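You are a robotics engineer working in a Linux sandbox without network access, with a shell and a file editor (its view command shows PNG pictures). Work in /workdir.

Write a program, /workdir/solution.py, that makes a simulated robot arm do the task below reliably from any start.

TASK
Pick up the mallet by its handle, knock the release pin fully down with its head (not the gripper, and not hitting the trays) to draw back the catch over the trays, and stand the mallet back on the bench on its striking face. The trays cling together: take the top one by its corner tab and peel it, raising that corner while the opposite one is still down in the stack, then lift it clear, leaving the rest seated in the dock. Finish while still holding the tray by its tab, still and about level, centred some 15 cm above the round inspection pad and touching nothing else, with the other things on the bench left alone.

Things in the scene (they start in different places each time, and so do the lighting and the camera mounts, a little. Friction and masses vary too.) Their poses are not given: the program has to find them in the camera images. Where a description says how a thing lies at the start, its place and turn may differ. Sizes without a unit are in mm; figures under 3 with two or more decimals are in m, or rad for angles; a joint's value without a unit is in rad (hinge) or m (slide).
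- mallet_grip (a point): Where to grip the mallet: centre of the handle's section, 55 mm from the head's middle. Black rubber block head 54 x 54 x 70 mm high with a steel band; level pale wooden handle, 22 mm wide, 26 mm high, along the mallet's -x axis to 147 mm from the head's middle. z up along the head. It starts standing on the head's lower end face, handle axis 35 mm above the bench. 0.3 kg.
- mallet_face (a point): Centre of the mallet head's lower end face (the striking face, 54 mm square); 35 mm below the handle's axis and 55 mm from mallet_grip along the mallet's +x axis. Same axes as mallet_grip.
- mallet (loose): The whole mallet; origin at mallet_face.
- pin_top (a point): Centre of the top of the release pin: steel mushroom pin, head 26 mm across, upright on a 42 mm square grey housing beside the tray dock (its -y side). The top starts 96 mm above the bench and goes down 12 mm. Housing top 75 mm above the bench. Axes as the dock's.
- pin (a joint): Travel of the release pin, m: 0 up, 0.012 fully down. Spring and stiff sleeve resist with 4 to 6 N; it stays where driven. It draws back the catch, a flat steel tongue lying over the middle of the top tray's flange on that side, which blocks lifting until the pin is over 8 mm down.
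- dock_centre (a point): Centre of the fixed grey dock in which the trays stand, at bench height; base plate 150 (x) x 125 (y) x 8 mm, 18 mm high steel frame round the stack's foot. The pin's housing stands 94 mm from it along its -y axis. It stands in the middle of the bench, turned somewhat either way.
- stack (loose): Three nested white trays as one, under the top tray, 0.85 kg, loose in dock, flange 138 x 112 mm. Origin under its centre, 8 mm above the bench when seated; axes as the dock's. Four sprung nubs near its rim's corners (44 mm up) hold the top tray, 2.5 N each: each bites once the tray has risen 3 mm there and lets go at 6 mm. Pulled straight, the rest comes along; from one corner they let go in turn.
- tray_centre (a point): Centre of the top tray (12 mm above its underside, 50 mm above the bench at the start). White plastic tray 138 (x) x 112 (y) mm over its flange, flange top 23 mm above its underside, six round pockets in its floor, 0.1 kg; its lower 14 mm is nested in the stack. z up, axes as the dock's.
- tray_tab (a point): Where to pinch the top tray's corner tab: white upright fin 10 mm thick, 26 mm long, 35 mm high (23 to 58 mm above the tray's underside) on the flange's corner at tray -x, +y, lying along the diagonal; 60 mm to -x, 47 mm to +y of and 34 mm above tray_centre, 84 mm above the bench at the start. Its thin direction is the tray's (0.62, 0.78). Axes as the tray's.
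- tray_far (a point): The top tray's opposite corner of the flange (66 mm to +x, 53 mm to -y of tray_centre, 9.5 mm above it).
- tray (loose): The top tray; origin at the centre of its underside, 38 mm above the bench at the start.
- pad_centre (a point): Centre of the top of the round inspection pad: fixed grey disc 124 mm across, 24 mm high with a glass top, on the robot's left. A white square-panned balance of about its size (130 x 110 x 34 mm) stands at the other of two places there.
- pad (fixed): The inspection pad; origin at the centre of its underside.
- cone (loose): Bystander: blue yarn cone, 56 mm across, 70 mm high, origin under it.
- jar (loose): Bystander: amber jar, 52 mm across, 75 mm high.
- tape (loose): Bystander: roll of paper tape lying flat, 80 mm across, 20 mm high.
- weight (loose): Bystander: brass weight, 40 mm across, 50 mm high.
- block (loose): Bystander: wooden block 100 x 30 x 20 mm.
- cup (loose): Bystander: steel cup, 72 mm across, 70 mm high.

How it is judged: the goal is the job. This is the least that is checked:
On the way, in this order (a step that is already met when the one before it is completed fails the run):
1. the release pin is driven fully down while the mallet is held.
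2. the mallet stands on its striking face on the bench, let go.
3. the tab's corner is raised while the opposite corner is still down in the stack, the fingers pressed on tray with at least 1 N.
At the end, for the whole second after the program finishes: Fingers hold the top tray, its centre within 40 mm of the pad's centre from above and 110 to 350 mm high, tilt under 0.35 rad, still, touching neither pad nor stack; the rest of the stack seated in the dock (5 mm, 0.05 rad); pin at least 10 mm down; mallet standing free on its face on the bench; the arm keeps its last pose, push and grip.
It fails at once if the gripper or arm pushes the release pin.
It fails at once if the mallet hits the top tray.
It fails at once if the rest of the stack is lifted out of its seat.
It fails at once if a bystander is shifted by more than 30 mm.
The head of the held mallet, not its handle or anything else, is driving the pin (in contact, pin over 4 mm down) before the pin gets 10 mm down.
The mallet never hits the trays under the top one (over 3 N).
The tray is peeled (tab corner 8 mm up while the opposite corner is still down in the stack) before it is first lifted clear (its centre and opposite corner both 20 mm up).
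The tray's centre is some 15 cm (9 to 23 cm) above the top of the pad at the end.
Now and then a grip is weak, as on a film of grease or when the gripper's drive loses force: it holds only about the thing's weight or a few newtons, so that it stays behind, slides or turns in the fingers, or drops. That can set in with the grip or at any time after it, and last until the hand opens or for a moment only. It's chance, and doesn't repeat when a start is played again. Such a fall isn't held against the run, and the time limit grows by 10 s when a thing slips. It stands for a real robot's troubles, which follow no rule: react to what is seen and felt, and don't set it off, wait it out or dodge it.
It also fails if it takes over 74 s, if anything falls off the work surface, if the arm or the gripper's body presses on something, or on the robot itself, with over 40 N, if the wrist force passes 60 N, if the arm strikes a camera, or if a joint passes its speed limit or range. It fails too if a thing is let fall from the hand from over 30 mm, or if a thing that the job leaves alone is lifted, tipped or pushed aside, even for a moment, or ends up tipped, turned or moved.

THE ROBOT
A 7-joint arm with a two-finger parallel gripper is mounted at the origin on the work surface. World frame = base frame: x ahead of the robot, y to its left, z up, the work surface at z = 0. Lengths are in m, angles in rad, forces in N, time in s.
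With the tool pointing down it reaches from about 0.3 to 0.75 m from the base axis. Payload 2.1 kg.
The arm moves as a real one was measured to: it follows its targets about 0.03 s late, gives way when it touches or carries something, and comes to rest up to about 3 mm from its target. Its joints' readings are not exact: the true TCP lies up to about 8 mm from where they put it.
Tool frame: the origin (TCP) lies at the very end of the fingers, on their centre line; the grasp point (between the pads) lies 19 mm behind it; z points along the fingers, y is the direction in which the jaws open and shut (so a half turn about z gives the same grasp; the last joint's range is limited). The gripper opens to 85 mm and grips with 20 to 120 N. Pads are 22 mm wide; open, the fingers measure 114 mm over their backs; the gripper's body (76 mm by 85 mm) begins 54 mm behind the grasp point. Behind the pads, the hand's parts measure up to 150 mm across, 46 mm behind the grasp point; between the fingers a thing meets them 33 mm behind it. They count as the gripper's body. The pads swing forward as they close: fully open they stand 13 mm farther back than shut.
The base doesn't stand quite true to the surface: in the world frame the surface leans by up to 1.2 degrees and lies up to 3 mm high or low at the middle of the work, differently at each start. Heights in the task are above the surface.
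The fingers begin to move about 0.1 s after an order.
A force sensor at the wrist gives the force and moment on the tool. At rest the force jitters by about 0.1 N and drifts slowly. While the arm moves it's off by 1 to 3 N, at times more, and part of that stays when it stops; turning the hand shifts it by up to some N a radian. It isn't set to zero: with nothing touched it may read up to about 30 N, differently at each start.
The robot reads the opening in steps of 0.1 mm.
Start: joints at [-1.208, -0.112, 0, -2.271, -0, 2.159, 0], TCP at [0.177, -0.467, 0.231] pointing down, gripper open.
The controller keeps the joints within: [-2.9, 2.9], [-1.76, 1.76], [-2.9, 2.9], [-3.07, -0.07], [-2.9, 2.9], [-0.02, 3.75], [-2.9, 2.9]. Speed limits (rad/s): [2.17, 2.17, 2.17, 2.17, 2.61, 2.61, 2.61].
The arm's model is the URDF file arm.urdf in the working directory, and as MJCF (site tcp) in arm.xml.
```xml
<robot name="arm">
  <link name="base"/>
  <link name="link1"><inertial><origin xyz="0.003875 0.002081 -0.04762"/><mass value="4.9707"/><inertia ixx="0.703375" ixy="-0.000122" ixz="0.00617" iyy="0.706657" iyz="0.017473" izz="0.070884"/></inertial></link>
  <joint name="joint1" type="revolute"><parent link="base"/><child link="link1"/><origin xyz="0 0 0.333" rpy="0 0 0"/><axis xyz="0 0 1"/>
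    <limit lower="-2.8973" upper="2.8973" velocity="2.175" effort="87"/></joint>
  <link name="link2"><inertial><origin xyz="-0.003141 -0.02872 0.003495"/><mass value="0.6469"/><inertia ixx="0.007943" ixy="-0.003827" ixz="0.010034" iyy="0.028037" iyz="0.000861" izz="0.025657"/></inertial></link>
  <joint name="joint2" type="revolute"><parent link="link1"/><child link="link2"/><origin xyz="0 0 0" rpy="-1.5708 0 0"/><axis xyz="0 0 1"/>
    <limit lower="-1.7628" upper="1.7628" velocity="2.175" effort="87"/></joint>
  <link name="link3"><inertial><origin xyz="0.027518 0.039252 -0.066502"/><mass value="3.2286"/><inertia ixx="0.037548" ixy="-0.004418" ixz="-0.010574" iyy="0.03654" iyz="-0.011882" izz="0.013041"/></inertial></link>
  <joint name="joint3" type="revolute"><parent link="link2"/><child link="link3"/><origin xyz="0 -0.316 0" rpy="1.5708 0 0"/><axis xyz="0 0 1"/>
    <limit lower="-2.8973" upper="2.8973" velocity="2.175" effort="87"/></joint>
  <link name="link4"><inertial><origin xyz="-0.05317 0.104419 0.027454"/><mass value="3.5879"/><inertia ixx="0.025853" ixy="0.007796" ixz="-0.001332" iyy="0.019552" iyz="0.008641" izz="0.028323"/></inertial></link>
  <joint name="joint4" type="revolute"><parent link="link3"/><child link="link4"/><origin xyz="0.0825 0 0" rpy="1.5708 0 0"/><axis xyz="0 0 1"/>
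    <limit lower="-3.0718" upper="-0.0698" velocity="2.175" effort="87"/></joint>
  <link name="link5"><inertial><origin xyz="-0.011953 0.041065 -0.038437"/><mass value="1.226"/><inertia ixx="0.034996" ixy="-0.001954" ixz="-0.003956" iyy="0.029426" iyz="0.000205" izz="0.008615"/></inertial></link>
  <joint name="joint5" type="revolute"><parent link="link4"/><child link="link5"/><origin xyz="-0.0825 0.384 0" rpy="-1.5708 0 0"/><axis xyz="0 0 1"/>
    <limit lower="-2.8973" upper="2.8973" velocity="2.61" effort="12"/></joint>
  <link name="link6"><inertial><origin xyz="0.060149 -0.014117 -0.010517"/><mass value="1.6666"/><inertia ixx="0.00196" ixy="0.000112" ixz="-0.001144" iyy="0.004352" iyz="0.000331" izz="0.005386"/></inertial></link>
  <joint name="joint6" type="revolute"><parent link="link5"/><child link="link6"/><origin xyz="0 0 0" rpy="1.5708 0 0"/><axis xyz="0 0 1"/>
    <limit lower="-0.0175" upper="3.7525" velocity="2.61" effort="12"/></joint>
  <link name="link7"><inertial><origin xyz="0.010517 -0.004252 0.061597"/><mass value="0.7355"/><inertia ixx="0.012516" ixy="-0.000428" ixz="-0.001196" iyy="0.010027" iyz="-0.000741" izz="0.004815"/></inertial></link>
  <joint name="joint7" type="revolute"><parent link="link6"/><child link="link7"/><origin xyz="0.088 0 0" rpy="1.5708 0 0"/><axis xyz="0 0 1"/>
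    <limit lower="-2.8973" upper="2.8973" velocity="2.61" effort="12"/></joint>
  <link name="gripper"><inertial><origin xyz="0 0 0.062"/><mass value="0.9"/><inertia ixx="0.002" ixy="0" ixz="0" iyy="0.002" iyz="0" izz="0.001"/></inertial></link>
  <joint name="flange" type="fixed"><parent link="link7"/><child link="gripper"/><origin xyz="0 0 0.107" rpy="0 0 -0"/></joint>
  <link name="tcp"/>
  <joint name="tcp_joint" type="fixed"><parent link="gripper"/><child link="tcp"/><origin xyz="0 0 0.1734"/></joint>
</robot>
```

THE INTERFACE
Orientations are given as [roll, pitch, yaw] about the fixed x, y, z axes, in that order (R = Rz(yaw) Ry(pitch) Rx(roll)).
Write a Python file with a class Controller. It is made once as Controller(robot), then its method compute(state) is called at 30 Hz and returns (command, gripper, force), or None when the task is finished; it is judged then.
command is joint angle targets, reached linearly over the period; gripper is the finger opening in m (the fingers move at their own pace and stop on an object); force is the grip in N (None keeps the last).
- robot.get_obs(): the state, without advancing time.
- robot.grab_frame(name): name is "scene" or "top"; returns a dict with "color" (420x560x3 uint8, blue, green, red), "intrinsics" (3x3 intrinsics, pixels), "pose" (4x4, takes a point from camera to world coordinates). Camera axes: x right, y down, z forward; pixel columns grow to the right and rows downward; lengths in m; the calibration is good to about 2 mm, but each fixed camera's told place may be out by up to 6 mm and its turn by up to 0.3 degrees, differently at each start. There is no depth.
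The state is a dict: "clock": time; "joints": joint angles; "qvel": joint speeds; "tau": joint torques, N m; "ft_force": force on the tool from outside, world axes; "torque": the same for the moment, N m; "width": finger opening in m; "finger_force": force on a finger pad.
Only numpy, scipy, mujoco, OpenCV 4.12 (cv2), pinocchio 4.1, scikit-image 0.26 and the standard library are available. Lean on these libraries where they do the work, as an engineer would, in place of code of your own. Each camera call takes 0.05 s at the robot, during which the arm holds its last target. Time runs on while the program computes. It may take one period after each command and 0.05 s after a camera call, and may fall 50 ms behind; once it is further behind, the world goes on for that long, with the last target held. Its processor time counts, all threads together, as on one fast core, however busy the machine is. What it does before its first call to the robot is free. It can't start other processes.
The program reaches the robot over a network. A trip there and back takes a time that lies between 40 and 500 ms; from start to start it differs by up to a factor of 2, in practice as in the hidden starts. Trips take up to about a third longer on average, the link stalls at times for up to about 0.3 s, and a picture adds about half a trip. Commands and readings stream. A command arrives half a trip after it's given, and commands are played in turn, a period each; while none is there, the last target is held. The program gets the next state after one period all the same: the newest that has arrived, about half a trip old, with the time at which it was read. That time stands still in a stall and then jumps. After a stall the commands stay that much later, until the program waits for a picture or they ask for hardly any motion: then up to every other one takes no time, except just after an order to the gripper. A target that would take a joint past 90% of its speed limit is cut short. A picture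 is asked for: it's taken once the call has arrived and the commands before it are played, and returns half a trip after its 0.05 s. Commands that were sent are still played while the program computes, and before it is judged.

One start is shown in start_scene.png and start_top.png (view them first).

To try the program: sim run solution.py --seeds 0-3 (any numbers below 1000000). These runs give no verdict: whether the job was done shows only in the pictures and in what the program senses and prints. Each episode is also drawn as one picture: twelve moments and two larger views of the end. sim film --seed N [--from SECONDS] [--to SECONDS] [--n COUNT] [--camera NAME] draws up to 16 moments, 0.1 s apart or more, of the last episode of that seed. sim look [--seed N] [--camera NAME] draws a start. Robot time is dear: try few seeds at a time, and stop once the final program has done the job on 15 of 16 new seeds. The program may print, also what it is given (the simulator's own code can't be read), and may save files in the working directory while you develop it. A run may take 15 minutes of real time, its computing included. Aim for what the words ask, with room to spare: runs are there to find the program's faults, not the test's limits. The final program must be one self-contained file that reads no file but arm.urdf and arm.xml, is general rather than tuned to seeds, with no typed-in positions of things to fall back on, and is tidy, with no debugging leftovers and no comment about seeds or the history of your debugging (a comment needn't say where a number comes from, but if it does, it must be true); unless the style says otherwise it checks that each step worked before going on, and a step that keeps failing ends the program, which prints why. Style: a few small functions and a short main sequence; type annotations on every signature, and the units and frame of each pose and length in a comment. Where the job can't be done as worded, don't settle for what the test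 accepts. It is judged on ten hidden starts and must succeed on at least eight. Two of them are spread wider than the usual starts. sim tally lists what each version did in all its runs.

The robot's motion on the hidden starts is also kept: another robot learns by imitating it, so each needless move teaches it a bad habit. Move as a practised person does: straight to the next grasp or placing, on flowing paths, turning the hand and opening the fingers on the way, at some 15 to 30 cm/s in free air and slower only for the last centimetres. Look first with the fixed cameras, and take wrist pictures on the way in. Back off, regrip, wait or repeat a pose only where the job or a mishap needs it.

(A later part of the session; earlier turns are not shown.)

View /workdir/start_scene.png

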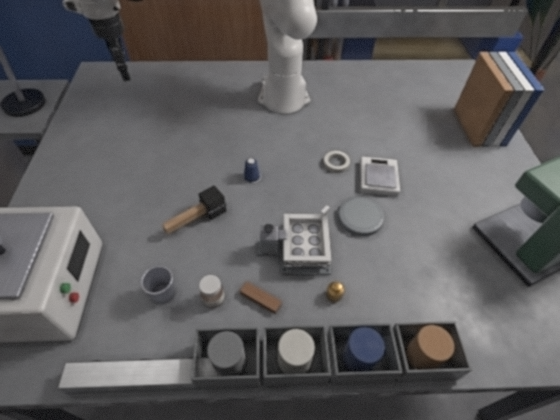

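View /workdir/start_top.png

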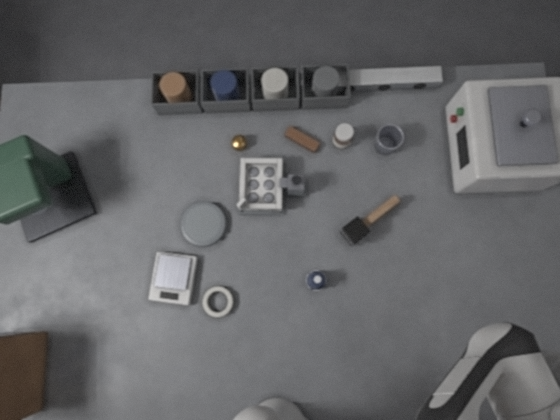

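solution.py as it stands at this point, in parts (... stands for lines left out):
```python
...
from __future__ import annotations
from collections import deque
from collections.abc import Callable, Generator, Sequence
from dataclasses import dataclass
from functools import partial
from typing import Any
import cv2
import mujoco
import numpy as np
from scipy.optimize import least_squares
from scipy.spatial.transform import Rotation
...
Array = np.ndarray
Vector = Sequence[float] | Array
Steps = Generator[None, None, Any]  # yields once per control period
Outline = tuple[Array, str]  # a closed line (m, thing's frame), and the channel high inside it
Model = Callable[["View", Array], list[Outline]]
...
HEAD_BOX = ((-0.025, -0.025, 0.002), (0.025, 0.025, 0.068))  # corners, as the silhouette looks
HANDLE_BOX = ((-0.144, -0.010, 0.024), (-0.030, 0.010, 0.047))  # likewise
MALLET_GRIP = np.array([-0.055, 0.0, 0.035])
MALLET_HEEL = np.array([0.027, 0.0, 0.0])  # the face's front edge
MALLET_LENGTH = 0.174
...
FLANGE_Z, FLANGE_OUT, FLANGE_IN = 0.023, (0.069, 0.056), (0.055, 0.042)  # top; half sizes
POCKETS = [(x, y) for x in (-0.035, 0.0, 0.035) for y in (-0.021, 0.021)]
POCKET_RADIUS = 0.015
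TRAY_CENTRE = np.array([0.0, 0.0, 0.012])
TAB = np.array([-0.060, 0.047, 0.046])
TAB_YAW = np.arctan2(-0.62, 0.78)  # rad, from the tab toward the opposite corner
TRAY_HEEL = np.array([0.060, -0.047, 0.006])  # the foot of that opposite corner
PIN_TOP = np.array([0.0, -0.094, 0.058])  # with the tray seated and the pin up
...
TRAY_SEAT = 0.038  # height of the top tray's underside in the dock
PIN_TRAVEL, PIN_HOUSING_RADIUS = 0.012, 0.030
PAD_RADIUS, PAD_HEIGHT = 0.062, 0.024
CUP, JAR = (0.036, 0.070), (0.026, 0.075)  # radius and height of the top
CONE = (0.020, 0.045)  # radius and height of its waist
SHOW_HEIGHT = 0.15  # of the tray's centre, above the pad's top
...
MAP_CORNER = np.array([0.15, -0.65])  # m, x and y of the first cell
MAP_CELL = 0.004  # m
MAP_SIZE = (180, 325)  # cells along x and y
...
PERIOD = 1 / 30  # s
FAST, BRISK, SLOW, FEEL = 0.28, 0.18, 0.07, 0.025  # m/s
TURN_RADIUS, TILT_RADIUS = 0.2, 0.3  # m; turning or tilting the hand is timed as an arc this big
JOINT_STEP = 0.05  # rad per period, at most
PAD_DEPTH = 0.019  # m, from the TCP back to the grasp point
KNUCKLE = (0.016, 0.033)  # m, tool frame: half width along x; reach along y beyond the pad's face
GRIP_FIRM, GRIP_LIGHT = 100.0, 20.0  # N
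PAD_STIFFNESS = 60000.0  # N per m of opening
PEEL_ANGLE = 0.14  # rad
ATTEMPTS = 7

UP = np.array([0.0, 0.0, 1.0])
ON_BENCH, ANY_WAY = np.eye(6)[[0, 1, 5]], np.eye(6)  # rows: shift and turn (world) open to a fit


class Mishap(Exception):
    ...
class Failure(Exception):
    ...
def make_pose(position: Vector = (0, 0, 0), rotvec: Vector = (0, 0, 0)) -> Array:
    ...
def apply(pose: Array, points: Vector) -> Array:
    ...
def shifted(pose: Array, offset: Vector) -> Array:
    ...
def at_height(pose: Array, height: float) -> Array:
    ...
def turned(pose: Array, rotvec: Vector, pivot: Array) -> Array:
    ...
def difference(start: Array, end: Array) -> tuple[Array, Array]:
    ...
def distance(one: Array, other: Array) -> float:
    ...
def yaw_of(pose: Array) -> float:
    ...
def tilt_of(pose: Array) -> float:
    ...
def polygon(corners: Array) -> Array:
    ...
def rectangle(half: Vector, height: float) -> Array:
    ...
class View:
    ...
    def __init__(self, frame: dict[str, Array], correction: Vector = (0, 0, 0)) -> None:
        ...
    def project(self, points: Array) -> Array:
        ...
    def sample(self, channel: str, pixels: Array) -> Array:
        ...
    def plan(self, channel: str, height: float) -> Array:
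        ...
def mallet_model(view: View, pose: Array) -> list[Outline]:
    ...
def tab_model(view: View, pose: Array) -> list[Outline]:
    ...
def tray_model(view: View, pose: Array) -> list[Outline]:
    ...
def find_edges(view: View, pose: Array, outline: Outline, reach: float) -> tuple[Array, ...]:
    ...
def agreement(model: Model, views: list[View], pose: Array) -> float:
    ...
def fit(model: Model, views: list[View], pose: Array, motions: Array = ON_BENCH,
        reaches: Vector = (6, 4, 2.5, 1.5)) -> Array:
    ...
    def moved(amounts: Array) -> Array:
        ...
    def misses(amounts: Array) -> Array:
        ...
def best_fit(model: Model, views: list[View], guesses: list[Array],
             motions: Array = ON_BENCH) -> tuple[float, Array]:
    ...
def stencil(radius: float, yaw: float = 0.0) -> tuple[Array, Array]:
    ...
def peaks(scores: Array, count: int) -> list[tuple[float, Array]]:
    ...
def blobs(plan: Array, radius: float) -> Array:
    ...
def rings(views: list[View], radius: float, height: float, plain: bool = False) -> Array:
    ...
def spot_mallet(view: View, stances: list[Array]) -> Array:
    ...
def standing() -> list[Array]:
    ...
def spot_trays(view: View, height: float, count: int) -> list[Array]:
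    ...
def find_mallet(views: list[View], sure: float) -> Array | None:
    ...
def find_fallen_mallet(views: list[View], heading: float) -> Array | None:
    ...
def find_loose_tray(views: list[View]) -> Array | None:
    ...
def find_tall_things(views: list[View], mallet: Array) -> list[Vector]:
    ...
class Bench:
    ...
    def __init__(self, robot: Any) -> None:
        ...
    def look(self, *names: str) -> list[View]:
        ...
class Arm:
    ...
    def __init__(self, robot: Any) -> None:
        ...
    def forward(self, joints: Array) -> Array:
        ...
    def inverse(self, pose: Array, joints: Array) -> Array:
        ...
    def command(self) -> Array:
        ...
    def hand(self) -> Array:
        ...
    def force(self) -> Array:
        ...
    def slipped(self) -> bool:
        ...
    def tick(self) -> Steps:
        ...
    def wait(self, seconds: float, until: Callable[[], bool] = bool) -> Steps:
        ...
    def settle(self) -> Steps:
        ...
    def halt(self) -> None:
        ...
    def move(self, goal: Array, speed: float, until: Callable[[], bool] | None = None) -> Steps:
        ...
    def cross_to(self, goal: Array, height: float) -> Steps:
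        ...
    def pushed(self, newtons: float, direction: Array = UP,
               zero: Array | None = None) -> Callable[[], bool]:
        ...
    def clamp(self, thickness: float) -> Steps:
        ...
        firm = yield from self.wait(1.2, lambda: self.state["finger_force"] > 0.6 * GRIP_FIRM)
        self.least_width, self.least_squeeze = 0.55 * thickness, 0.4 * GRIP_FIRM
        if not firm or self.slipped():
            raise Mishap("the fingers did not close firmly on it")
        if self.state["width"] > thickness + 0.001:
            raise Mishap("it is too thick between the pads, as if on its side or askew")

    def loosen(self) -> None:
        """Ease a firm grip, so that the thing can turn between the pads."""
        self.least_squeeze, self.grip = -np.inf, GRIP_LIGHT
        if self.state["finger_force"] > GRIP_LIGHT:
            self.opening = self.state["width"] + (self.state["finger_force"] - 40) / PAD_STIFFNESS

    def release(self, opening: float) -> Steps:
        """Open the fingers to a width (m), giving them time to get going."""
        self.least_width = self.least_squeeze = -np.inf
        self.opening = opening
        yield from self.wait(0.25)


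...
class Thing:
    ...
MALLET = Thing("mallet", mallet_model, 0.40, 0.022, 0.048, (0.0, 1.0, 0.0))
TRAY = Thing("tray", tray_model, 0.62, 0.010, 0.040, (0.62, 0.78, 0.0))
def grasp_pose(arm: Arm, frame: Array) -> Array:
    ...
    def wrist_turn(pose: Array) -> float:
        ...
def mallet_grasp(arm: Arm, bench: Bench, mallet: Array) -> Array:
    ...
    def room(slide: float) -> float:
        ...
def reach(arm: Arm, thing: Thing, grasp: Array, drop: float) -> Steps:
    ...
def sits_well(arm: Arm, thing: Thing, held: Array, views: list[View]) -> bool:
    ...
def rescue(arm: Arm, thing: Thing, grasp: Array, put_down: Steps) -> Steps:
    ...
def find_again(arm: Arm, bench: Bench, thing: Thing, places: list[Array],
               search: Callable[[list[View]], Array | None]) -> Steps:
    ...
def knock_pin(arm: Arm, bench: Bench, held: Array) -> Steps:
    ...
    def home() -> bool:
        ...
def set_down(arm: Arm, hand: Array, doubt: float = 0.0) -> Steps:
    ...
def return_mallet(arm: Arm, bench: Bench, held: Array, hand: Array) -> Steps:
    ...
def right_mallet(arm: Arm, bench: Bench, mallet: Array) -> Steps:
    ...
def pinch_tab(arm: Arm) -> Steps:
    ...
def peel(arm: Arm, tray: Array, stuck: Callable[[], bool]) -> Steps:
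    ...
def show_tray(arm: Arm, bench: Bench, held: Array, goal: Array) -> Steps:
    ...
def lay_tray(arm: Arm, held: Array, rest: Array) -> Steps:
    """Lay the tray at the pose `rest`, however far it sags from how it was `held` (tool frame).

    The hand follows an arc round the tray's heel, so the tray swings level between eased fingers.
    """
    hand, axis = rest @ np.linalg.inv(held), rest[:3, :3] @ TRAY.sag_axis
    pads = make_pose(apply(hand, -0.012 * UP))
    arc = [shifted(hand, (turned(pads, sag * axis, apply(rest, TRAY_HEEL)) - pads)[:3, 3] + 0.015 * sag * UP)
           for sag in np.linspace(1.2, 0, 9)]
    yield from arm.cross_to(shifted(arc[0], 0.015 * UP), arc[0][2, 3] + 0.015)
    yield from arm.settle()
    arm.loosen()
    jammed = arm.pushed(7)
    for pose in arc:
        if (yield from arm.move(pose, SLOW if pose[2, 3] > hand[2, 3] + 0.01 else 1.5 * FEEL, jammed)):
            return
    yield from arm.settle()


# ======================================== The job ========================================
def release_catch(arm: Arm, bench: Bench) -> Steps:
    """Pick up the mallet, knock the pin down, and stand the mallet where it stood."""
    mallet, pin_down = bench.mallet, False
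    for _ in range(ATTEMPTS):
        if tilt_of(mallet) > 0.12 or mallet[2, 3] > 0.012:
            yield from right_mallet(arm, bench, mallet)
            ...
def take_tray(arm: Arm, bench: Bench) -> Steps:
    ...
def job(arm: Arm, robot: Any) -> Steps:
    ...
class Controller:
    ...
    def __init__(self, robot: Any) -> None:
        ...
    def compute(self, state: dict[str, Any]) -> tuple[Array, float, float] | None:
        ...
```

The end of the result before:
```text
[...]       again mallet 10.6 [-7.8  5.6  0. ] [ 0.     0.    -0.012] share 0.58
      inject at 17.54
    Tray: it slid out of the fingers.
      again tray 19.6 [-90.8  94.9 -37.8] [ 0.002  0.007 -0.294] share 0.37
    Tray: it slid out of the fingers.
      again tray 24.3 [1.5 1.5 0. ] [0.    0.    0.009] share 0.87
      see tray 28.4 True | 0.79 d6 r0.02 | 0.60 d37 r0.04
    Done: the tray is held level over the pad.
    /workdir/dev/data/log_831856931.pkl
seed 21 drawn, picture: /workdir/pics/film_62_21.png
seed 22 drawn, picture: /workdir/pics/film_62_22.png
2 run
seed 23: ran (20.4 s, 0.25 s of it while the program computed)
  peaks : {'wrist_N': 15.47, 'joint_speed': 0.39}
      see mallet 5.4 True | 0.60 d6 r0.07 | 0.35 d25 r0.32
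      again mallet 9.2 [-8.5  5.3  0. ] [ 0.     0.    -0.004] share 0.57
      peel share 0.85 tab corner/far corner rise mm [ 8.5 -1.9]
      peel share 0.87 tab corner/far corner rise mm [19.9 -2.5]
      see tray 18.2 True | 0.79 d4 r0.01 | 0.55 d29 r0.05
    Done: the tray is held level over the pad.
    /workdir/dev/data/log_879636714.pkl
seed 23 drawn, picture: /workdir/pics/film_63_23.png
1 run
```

```bash
cd /workdir/dev; python plot.py data/log_831856931.pkl 17 29 z.png; python plot.py data/log_820868852.pkl 15 29 z2.png
```

View /workdir/dev/z.png

View /workdir/dev/z2.png

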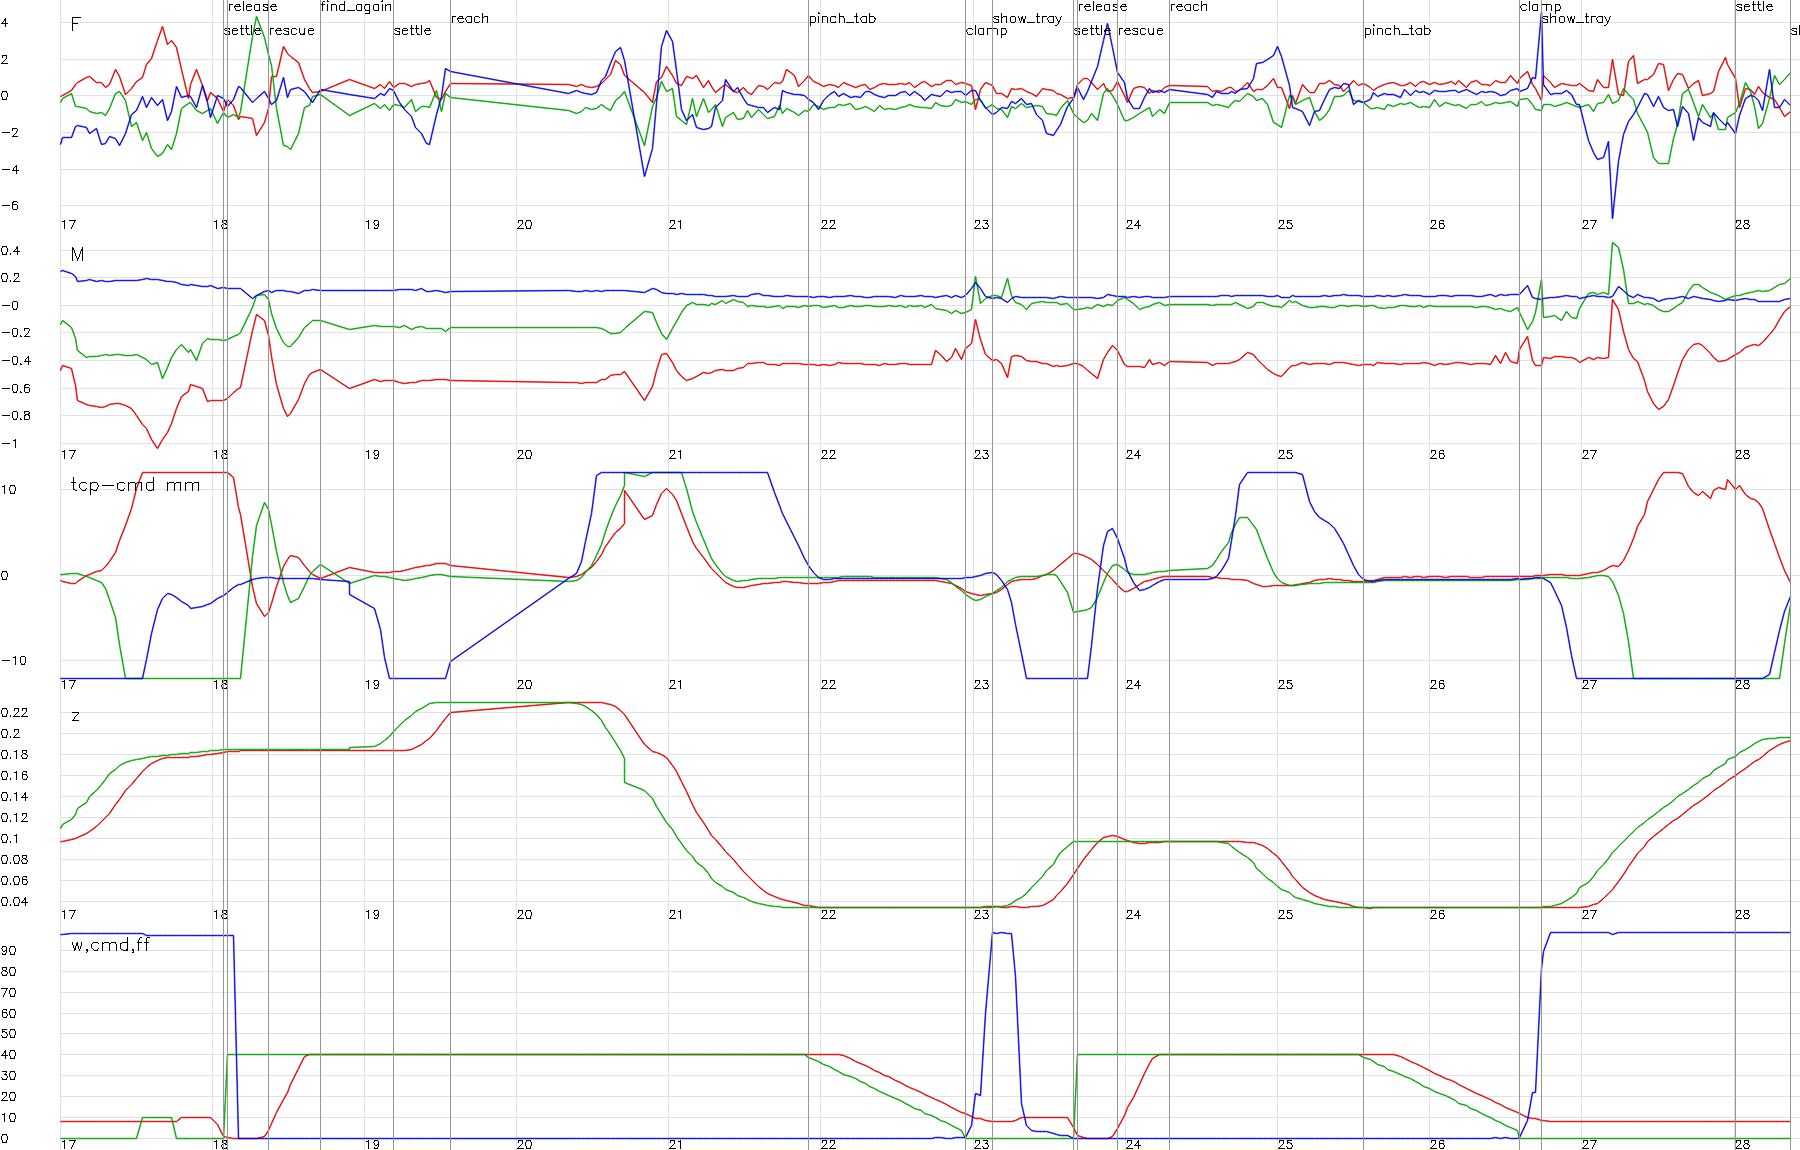

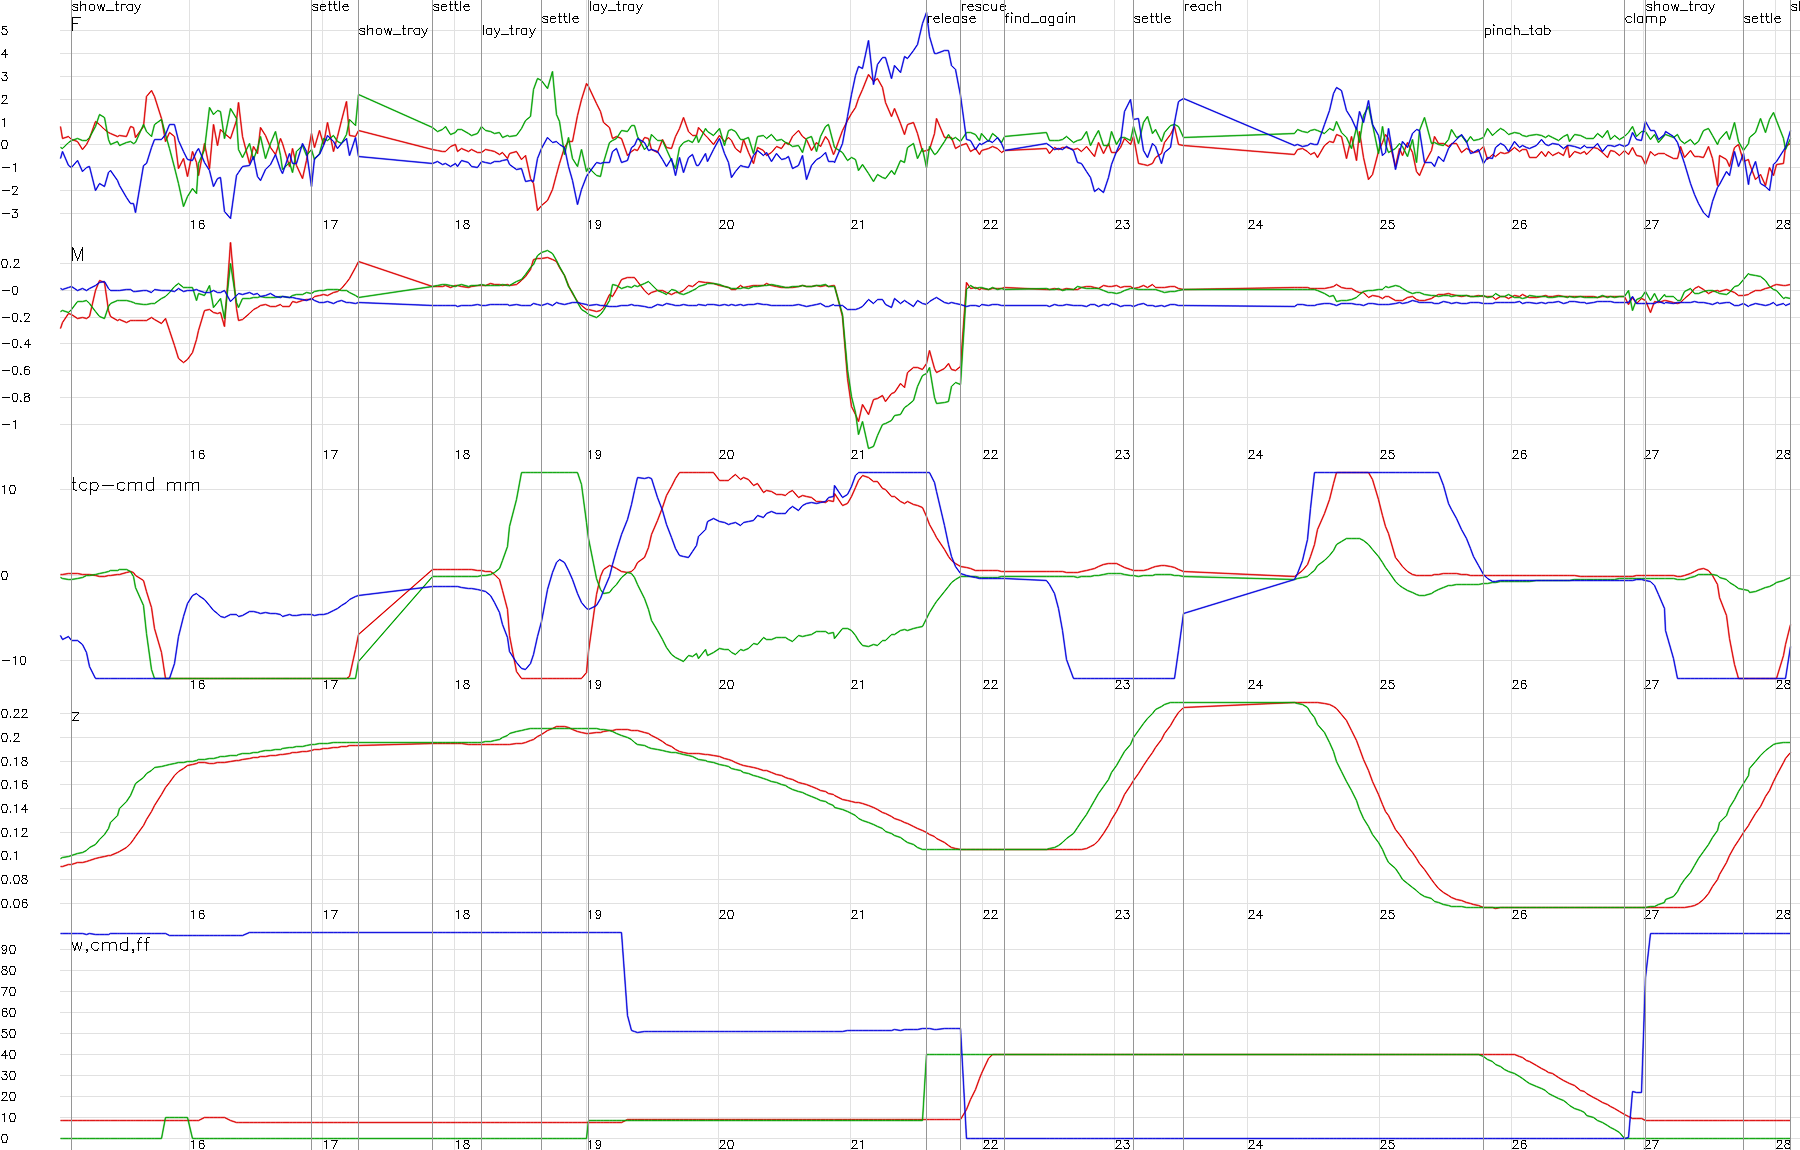

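```bash
cd /workdir; python - <<'E'
exec(open('dev/ed.py').read())
between('    def loosen','    def release','')
rep('PAD_STIFFNESS = 60000.0  # N per m of opening\n','')
rep('''    arm.loosen()
    jammed = arm.pushed(7)
''','''    arm.opening, jammed = TRAY.thickness - 0.0004, arm.pushed(10)
''')
save()
E
awk 'length>100{print FILENAME": "FNR": "length}' solution.py; sed -n '/^# =* Motion/,$p' solution.py
```

```text
solution.py: 494: 105
solution.py: 615: 103
solution.py: 647: 104
solution.py: 662: 101
solution.py: 749: 105
solution.py: 767: 109
solution.py: 773: 103
solution.py: 811: 109
solution.py: 819: 108
# ========================================= Motion =========================================
class Arm:
    """Turns hand poses into joint commands, rounded off over time so that moves flow together."""

    def __init__(self, robot: Any) -> None:
        self.model = mujoco.MjModel.from_xml_path("arm.xml")
        self.data = mujoco.MjData(self.model)
        self.state = robot.get_obs()
        self.fresh = True  # whether the state is newer than the one before
        self.window = np.hanning(15)[1:-1] / np.hanning(15).sum()
        self.trail = deque([self.state["joints"]] * len(self.window), len(self.window))
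        self.aside = self.forward(self.state["joints"])  # hand pose, out of the cameras' way
        self.target = self.aside  # hand pose last asked for
        self.opening, self.grip = self.state["width"], GRIP_LIGHT  # m and N, as ordered
        self.least_width = self.least_squeeze = -np.inf  # m and N; under these a grip has slipped
        self.weak_periods = 0

    def forward(self, joints: Array) -> Array:
        """The hand's pose at some joint angles (rad)."""
        self.data.qpos[:] = joints
        mujoco.mj_kinematics(self.model, self.data)
        pose = make_pose(self.data.site("tcp").xpos)
        pose[:3, :3] = self.data.site("tcp").xmat.reshape(3, 3)
        return pose

    def inverse(self, pose: Array, joints: Array) -> Array:
        """Joint angles (rad) for a hand pose, near the given ones and keeping the elbow up."""
        jacobian = np.zeros((6, 7))
        low, high = self.model.jnt_range.T
        for _ in range(2):
            error = np.concatenate(difference(self.forward(joints), pose))
            mujoco.mj_comPos(self.model, self.data)
            mujoco.mj_jacSite(self.model, self.data, jacobian[:3], jacobian[3:], 0)
            elbow = -0.03 * joints[2] * np.eye(7)[2]
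            step = elbow + jacobian.T @ np.linalg.solve(jacobian @ jacobian.T + 4e-4 * np.eye(6),
                                                        error - jacobian @ elbow)
            step /= max(1.0, 2 * np.abs(step).max() / JOINT_STEP)
            joints = np.clip(joints + step, low + 0.05, high - 0.05)
        return joints

    def command(self) -> Array:
        """The joint angles (rad) to send now."""
        return self.window @ np.array(self.trail)

    def hand(self) -> Array:
        """The hand's pose as last measured."""
        return self.forward(self.state["joints"])

    def force(self) -> Array:
        """The wrist's reading (N, world), offset included."""
        return self.state["ft_force"]

    def slipped(self) -> bool:
        """Whether the fingers have shut past what they held."""
        return self.state["width"] < self.least_width

    def tick(self) -> Steps:
        """Head for the target for one period, and watch the grip."""
        self.trail.append(self.inverse(self.target, self.trail[-1]))
        yield
        if self.slipped():
            raise Mishap("it slid out of the fingers")
        weak = self.state["finger_force"] < self.least_squeeze
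        self.weak_periods = self.weak_periods + 1 if weak else 0
        if self.weak_periods > 2:
            raise Mishap("the grip went weak")

    def wait(self, seconds: float, until: Callable[[], bool] = bool) -> Steps:
        """Keep the target for some time, or until a test passes; returns whether it did."""
        for _ in range(round(seconds / PERIOD)):
            if until():
                break
            yield from self.tick()
        return until()

    def settle(self) -> Steps:
        """Let the commands run out to the target."""
        yield from self.wait((len(self.window) - 2) * PERIOD)

    def halt(self) -> None:
        """Stop at once, without running out."""
        self.trail.extend([self.command()] * len(self.window))
        self.target = self.forward(self.trail[-1])

    def move(self, goal: Array, speed: float, until: Callable[[], bool] | None = None) -> Steps:
        """Run the target straight to a hand pose at a speed (m/s); returns whether `until` halted it."""
        start = self.target
        offset, rotvec = difference(start, goal)
        length = max(np.linalg.norm(offset), TURN_RADIUS * abs(rotvec[2]))
        if speed >= BRISK:
            length += TILT_RADIUS * np.linalg.norm(rotvec[:2])
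        count = max(1, round(length / speed / PERIOD))
        for share in np.arange(1, count + 1) / count:
            while until and not self.fresh:
                yield from self.tick()
            if until and until():
                self.halt()
                return True
            self.target = shifted(turned(start, share * rotvec, start[:3, 3]), share * offset)
            yield from self.tick()
        return False

    def cross_to(self, goal: Array, height: float) -> Steps:
        """Go to a hand pose; if it is some way off, first rise to a height (m, world)."""
        if distance(self.target, goal) > 0.02 and self.target[2, 3] < height:
            yield from self.move(at_height(self.target, height), BRISK)
        yield from self.move(goal, FAST)

    def pushed(self, newtons: float, direction: Array = UP,
               zero: Array | None = None) -> Callable[[], bool]:
        """A test for a force along a direction (world), over `zero` or the present reading."""
        zero = self.force() if zero is None else zero
        return lambda: bool((self.force() - zero) @ direction > newtons)

    def clamp(self, thickness: float) -> Steps:
        """Grip a thing of a thickness (m) firmly, and from then on watch that grip."""
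        self.opening, self.grip = 0.0, GRIP_FIRM
        firm = yield from self.wait(1.2, lambda: self.state["finger_force"] > 0.6 * GRIP_FIRM)
        self.least_width, self.least_squeeze = 0.55 * thickness, 0.4 * GRIP_FIRM
        if not firm or self.slipped():
            raise Mishap("the fingers did not close firmly on it")
        if self.state["width"] > thickness + 0.001:
            raise Mishap("it is too thick between the pads, as if on its side or askew")

    def release(self, opening: float) -> Steps:
        """Open the fingers to a width (m), giving them time to get going."""
        self.least_width = self.least_squeeze = -np.inf
        self.opening = opening
        yield from self.wait(0.25)


# ========================================= Skills =========================================
@dataclass
class Thing:
    """What the skills need to know of a thing that is picked up."""

    name: str
    model: Model
    sure: float  # the model's agreement above which it is this thing, and no look-alike
    thickness: float  # m, between the pads
    opening: float  # m, of the fingers round it
    sag_axis: Vector  # its frame: the axis about which it would sag between the pads


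MALLET = Thing("mallet", mallet_model, 0.40, 0.022, 0.048, (0.0, 1.0, 0.0))
TRAY = Thing("tray", tray_model, 0.62, 0.010, 0.040, (0.62, 0.78, 0.0))


def grasp_pose(arm: Arm, frame: Array) -> Array:
    """Hand pose with its grasp point on a frame's origin, from above, jaws along its y axis."""
    def wrist_turn(pose: Array) -> float:
        bearing = make_pose(rotvec=np.arctan2(pose[1, 3], pose[0, 3]) * UP)
        twist = abs(yaw_of(np.linalg.inv(bearing) @ pose))
        return np.linalg.norm(difference(arm.target, pose)[1]) + np.pi * (twist > 2.2)

    return min((frame @ make_pose(-PAD_DEPTH * UP, np.pi * axis) for axis in np.eye(3)[:2]),
               key=wrist_turn)


def mallet_grasp(arm: Arm, bench: Bench, mallet: Array) -> Array:
    """Hand pose on the handle: further along it, and higher, if the knuckles need the room."""
    things = bench.tall_things
    centres = apply(np.linalg.inv(mallet), things * (1, 1, 0))[:, :2]  # m, mallet frame
    half_hand = (KNUCKLE[0], MALLET.opening / 2 + KNUCKLE[1])  # m, along and across the handle

    def room(slide: float) -> float:
        gaps = np.abs(centres - (MALLET_GRIP[0] - slide, 0)) - half_hand
        return np.min(np.linalg.norm(np.maximum(gaps, 0), axis=1) - things[:, 2], initial=0.02)

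    slide = max(np.arange(0, 0.06, 0.005), key=lambda slide: room(slide) - 0.15 * slide)
    rise = np.interp(room(slide), (0.008, 0.018), (0.013, 0.004))
    return grasp_pose(arm, mallet @ make_pose(MALLET_GRIP + (-slide, 0, rise)))


def reach(arm: Arm, thing: Thing, grasp: Array, drop: float) -> Steps:
    """Bring the open fingers round a thing, coming down on the grasp pose from `drop` (m) away."""
    back = -grasp[:3, 2]
    arm.opening = thing.opening
    offset, rotvec = difference(arm.target, grasp)
    if np.linalg.norm(offset) < 0.02 and np.linalg.norm(rotvec) < 0.3:  # they are round it already
        offset -= (offset @ grasp[:3, 1]) * grasp[:3, 1]
        if np.linalg.norm(offset) > 0.005 or np.linalg.norm(rotvec) > 0.08:
            yield from arm.move(shifted(grasp, (arm.target - grasp)[:3, 3] + offset), SLOW)
            yield from arm.settle()
        return
    yield from arm.cross_to(shifted(grasp, drop * back), 0.11)
    bumped = arm.pushed(9, back)
    for _ in range(2):
        if not ((yield from arm.move(shifted(grasp, 0.02 * back), BRISK, bumped))
                or (yield from arm.move(grasp, SLOW, bumped))
                or (yield from arm.wait(0.45, bumped))):
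            return
        short = (arm.hand() - grasp)[:3, 3] @ back  # m
        if short < 0.01:
            yield from arm.move(shifted(grasp, (short + 0.006) * back), SLOW)
            return (yield from arm.settle())
        yield from arm.move(shifted(grasp, (short + 0.02) * back), BRISK)
        arm.opening += 0.025
        yield from arm.wait(0.6)
    raise Failure(f"something keeps the fingers from getting round the {thing.name}")


def sits_well(arm: Arm, thing: Thing, held: Array, views: list[View]) -> bool:
    """Whether the pictures show a thing still as it was `held` (its pose in the tool frame)."""
    expected, pads = arm.target @ held, apply(arm.target, -PAD_DEPTH * UP)
    axis = expected[:3, :3] @ thing.sag_axis
    slopes = np.hstack([view.project(pads + 0.001 * np.eye(3)) - view.project(pads) for view in views])
    shifts = np.linalg.svd(slopes.T, full_matrices=False)[2]  # one camera cannot tell depth
    motions = np.vstack([np.pad(shifts, ((0, 0), (0, 3))), (0, 0, 0, *axis)])
    share, pose = best_fit(thing.model, views, [expected], motions)
    rival, _ = best_fit(thing.model, views, [turned(expected, 0.5 * axis, pads)], motions)
    offset, rotvec = difference(expected, pose)
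    return bool(share > max(0.31, rival - 0.12) and np.linalg.norm(shifts @ offset) < 0.022
                and np.linalg.norm(rotvec) < 0.2)


def rescue(arm: Arm, thing: Thing, grasp: Array, put_down: Steps) -> Steps:
    """After a mishap, get the hand free of a thing that it took at the hand pose `grasp`.

    One that has hardly left goes back; one that is still held aloft goes by `put_down`.
    """
    arm.least_squeeze = -np.inf
    try:
        if np.linalg.norm((arm.hand() - grasp)[:3, 3]) < 0.025:
            arm.halt()
            yield from arm.wait(0.25)
            yield from arm.move(grasp, 1.5 * FEEL, arm.pushed(12))
        else:
            yield from arm.settle()
            yield from put_down
    except Mishap:
        arm.halt()
    yield from arm.release(thing.opening)
    yield from arm.wait(0.35)


def find_again(arm: Arm, bench: Bench, thing: Thing, places: list[Array],
               search: Callable[[list[View]], Array | None]) -> Steps:
    """The pose of a thing just let go: near one of some likely poses, or wherever a search finds it."""
    share, pose = best_fit(thing.model, bench.look("scene"), places)
    if share > thing.sure and min(distance(pose, place) for place in places) < 0.025:
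        return pose
    yield from arm.move(at_height(arm.target, max(arm.target[2, 3], 0.23)), BRISK)
    for clear_view in (False, True):
        if clear_view:
            yield from arm.move(arm.aside, FAST)
        yield from arm.settle()
        if (pose := search(bench.look("top", "scene"))) is not None:
            return pose
    raise Failure(f"the {thing.name} is nowhere to be seen in a way it could be picked up")


def knock_pin(arm: Arm, bench: Bench, held: Array) -> Steps:
    """Carry the mallet (`held`: its pose in the tool frame) over the pin, and drive the pin home."""
    touch = make_pose(bench.pin, yaw_of(bench.mallet) * UP) @ np.linalg.inv(held)  # hand pose
    yield from arm.cross_to(shifted(touch, 0.042 * UP), arm.target[2, 3] + 0.11)
    yield from arm.settle()
    if not sits_well(arm, MALLET, held, bench.look("scene")):
        raise Mishap("it has shifted in the fingers")
    yield from arm.tick()
    zero = arm.force()
    yield from arm.move(shifted(touch, (0.003 - PIN_TRAVEL) * UP), BRISK)
    pushes = deque([0.0], 3)  # N; the blow itself is brief, the pin's end stop lasts

    def home() -> bool:
        pushes.append((arm.force() - zero)[2])
        return min(pushes) > 9 or pushes[-1] > 25

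    driven = yield from arm.move(shifted(touch, -(PIN_TRAVEL + 0.025) * UP), FEEL, home)
    depth = (touch - arm.hand())[2, 3]  # m
    yield from arm.move(shifted(touch, 0.02 * UP), BRISK)
    if not driven or depth < -0.005:
        raise Mishap("the pin's end stop was not felt")


def set_down(arm: Arm, hand: Array, doubt: float = 0.0) -> Steps:
    """Lower the mallet until it touches: at a hand pose, or up to `doubt` (m) above it."""
    above = shifted(hand, doubt * UP)
    yield from arm.cross_to(shifted(above, 0.11 * UP), max(above[2, 3] + 0.11, 0.155))
    yield from arm.move(shifted(above, 0.015 * UP), BRISK)
    yield from arm.move(shifted(above, 0.003 * UP), SLOW)
    if doubt:
        yield from arm.settle()
    yield from arm.move(shifted(hand, -0.012 * UP), FEEL * (1.5 if doubt else 1), arm.pushed(4.5))


def return_mallet(arm: Arm, bench: Bench, held: Array, hand: Array) -> Steps:
    """Take the mallet (`held`: tool frame) to a hand pose, allowing for it to hang lower by now."""
    as_held = sits_well(arm, MALLET, held, bench.look("scene"))
    yield from set_down(arm, hand, 0.015 if as_held else MALLET_LENGTH - 0.045)


def right_mallet(arm: Arm, bench: Bench, mallet: Array) -> Steps:
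    """Take a fallen mallet back to its place, turned far enough to drop onto its face."""
    lean = max(tilt_of(mallet) - 0.65, 0.0)  # rad, of the hand toward the handle's end
    grip = MALLET_GRIP - (0.075 * min(lean, 1.0), 0, 0)  # m, mallet frame
    yield from reach(arm, MALLET, grasp_pose(arm, mallet @ make_pose(grip, (0, -lean, 0))), 0.08)
    grasp, held = arm.target, np.linalg.inv(arm.target) @ mallet
    pitch = max(lean - 0.37, 0.0) * bench.mallet[:3, 1]  # rad, world
    landing = turned(bench.mallet, pitch, apply(bench.mallet, MALLET_HEEL)) @ np.linalg.inv(held)
    try:
        yield from arm.clamp(MALLET.thickness)
        yield from arm.move(shifted(grasp, 0.11 * UP), BRISK)
        yield from set_down(arm, landing, 0.012)
        yield from arm.release(MALLET.opening)
        yield from arm.wait(0.6)
    except Mishap as mishap:
        print(f"Fallen mallet: {mishap}.")
        yield from rescue(arm, MALLET, grasp, return_mallet(arm, bench, held, landing))


def pinch_tab(arm: Arm) -> Steps:
    """Close on the tab gently, and move the hand over by as much as one finger meets it early."""
    start, free, early = arm.target, arm.state["torque"], 0.0  # early: m, along the jaws
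    arm.grip = GRIP_LIGHT
    while arm.state["width"] > TRAY.thickness + 0.002 and arm.opening > 0:
        if arm.state["finger_force"] < 0.02:
            free = arm.state["torque"]
        elif not early and arm.state["finger_force"] > 0.15:
            side = np.sign((free - arm.state["torque"]) @ start[:3, 0])
            early = side * (arm.state["width"] - TRAY.thickness) / 2
        arm.opening = max(arm.opening - 0.035 * PERIOD * arm.fresh, 0.0)
        due = np.clip(abs(early) - (arm.opening - TRAY.thickness) / 2, 0, abs(early))
        arm.target = shifted(start, np.sign(early) * due * start[:3, 1])
        yield from arm.tick()
    arm.target = shifted(start, early * start[:3, 1])


def peel(arm: Arm, tray: Array, stuck: Callable[[], bool]) -> Steps:
    """Swing the tab's corner up about the opposite one, then draw that one out of the stack."""
    start, axis, heel = arm.target, tray[:3, :3] @ TRAY.sag_axis, apply(tray, TRAY_HEEL)
    path = [turned(start, share * PEEL_ANGLE * axis, heel) for share in (0.5, 1)]
    for hand in (*path, shifted(path[-1], 0.012 * UP)):
        if (yield from arm.move(hand, FEEL, stuck)):
            yield from arm.move(start, SLOW)
            yield from arm.wait(0.6)
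            raise Mishap("it is held fast in the stack")


def show_tray(arm: Arm, bench: Bench, held: Array, goal: Array) -> Steps:
    """Bring the tray (`held`: its pose in the tool frame) to a pose over the pad, and check it there."""
    arm.least_squeeze = -np.inf  # the pad is also the place to put a slipping tray down
    yield from arm.move(shifted(arm.target, 0.07 * UP), BRISK)
    yield from arm.move(goal @ np.linalg.inv(held), FAST)
    yield from arm.settle()
    level = sits_well(arm, TRAY, held, bench.look("top", "scene"))
    yield from arm.tick()
    if not level or arm.state["finger_force"] < 0.4 * GRIP_FIRM:
        raise Mishap("it does not stay level in the fingers")


def lay_tray(arm: Arm, held: Array, rest: Array) -> Steps:
    """Lay the tray at the pose `rest`, however far it sags from how it was `held` (tool frame).

    The hand follows an arc round the tray's heel, so the tray swings level between eased fingers.
    """
    hand, axis = rest @ np.linalg.inv(held), rest[:3, :3] @ TRAY.sag_axis
    pads = make_pose(apply(hand, -0.012 * UP))
    arc = [shifted(hand, (turned(pads, sag * axis, apply(rest, TRAY_HEEL)) - pads)[:3, 3] + 0.015 * sag * UP)
           for sag in np.linspace(1.2, 0, 9)]
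    yield from arm.cross_to(shifted(arc[0], 0.015 * UP), arc[0][2, 3] + 0.015)
    yield from arm.settle()
    arm.opening, jammed = TRAY.thickness - 0.0004, arm.pushed(10)
    for pose in arc:
        if (yield from arm.move(pose, SLOW if pose[2, 3] > hand[2, 3] + 0.01 else 1.5 * FEEL, jammed)):
            return
    yield from arm.settle()


# ======================================== The job ========================================
def release_catch(arm: Arm, bench: Bench) -> Steps:
    """Pick up the mallet, knock the pin down, and stand the mallet where it stood."""
    mallet, pin_down = bench.mallet, False
    for _ in range(ATTEMPTS):
        if tilt_of(mallet) > 0.12 or mallet[2, 3] > 0.012:
            yield from right_mallet(arm, bench, mallet)
            mallet = bench.mallet
        elif pin_down:
            return
        else:
            yield from reach(arm, MALLET, mallet_grasp(arm, bench, mallet), 0.10)
            grasp, held = arm.target, np.linalg.inv(arm.target) @ mallet  # held: tool frame
            try:
                yield from arm.clamp(MALLET.thickness)
                yield from knock_pin(arm, bench, held)
                pin_down = True
                yield from set_down(arm, grasp)
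                yield from arm.release(MALLET.opening)
            except Mishap as mishap:
                print(f"Mallet: {mishap}.")
                yield from rescue(arm, MALLET, grasp, return_mallet(arm, bench, held, grasp))
        search = partial(find_fallen_mallet, heading=yaw_of(mallet))
        mallet = yield from find_again(arm, bench, MALLET, [mallet], search)
    raise Failure("the pin could not be knocked down and the mallet stood up")


def take_tray(arm: Arm, bench: Bench) -> Steps:
    """Pinch the tab, peel the tray off the stack, and hold it over the pad."""
    tray = bench.tray
    for _ in range(ATTEMPTS):
        yaw = yaw_of(tray) - np.clip(yaw_of(tray), -0.7, 0.7)  # rad, world: squarer to the robot
        on_pad = make_pose(bench.pad, yaw * UP)
        yield from reach(arm, TRAY, grasp_pose(arm, tray @ make_pose(TAB + 0.007 * UP, TAB_YAW * UP)), 0.065)
        stuck = arm.pushed(7.5, -UP)
        yield from pinch_tab(arm)
        grasp, held = arm.target, np.linalg.inv(arm.target) @ tray
        try:
            yield from arm.clamp(TRAY.thickness)
            if distance(tray, bench.tray) < 0.02:
                yield from peel(arm, tray, stuck)
            return (yield from show_tray(arm, bench, held, shifted(on_pad, SHOW_HEIGHT * UP - TRAY_CENTRE)))
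        except Mishap as mishap:
            print(f"Tray: {mishap}.")
            rest = on_pad @ make_pose(0.3 * TAB * (1, 1, 0))  # so that its heel lands on the pad
            yield from rescue(arm, TRAY, grasp, lay_tray(arm, held, rest))
            tray = yield from find_again(arm, bench, TRAY, [tray, rest], find_loose_tray)
    raise Failure("the tray could not be brought over the pad")


def job(arm: Arm, robot: Any) -> Steps:
    """The main sequence."""
    bench = Bench(robot)
    yield from release_catch(arm, bench)
    yield from take_tray(arm, bench)
    print("Done: the tray is held level over the pad.")


class Controller:
    """Plays the job, one control period per call."""

    def __init__(self, robot: Any) -> None:
        self.arm = Arm(robot)
        self.steps = job(self.arm, robot)

    def compute(self, state: dict[str, Any]) -> tuple[Array, float, float] | None:
        """Joint targets (rad), finger opening (m) and grip (N), or None once it is over."""
        arm = self.arm
        arm.fresh, arm.state = state["clock"] > arm.state["clock"], state
        try:
            next(self.steps)
        except StopIteration:
            return None
        except Failure as failure:
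            print(f"Stopped: {failure}.")
            return None
        return arm.command(), arm.opening, arm.grip
```

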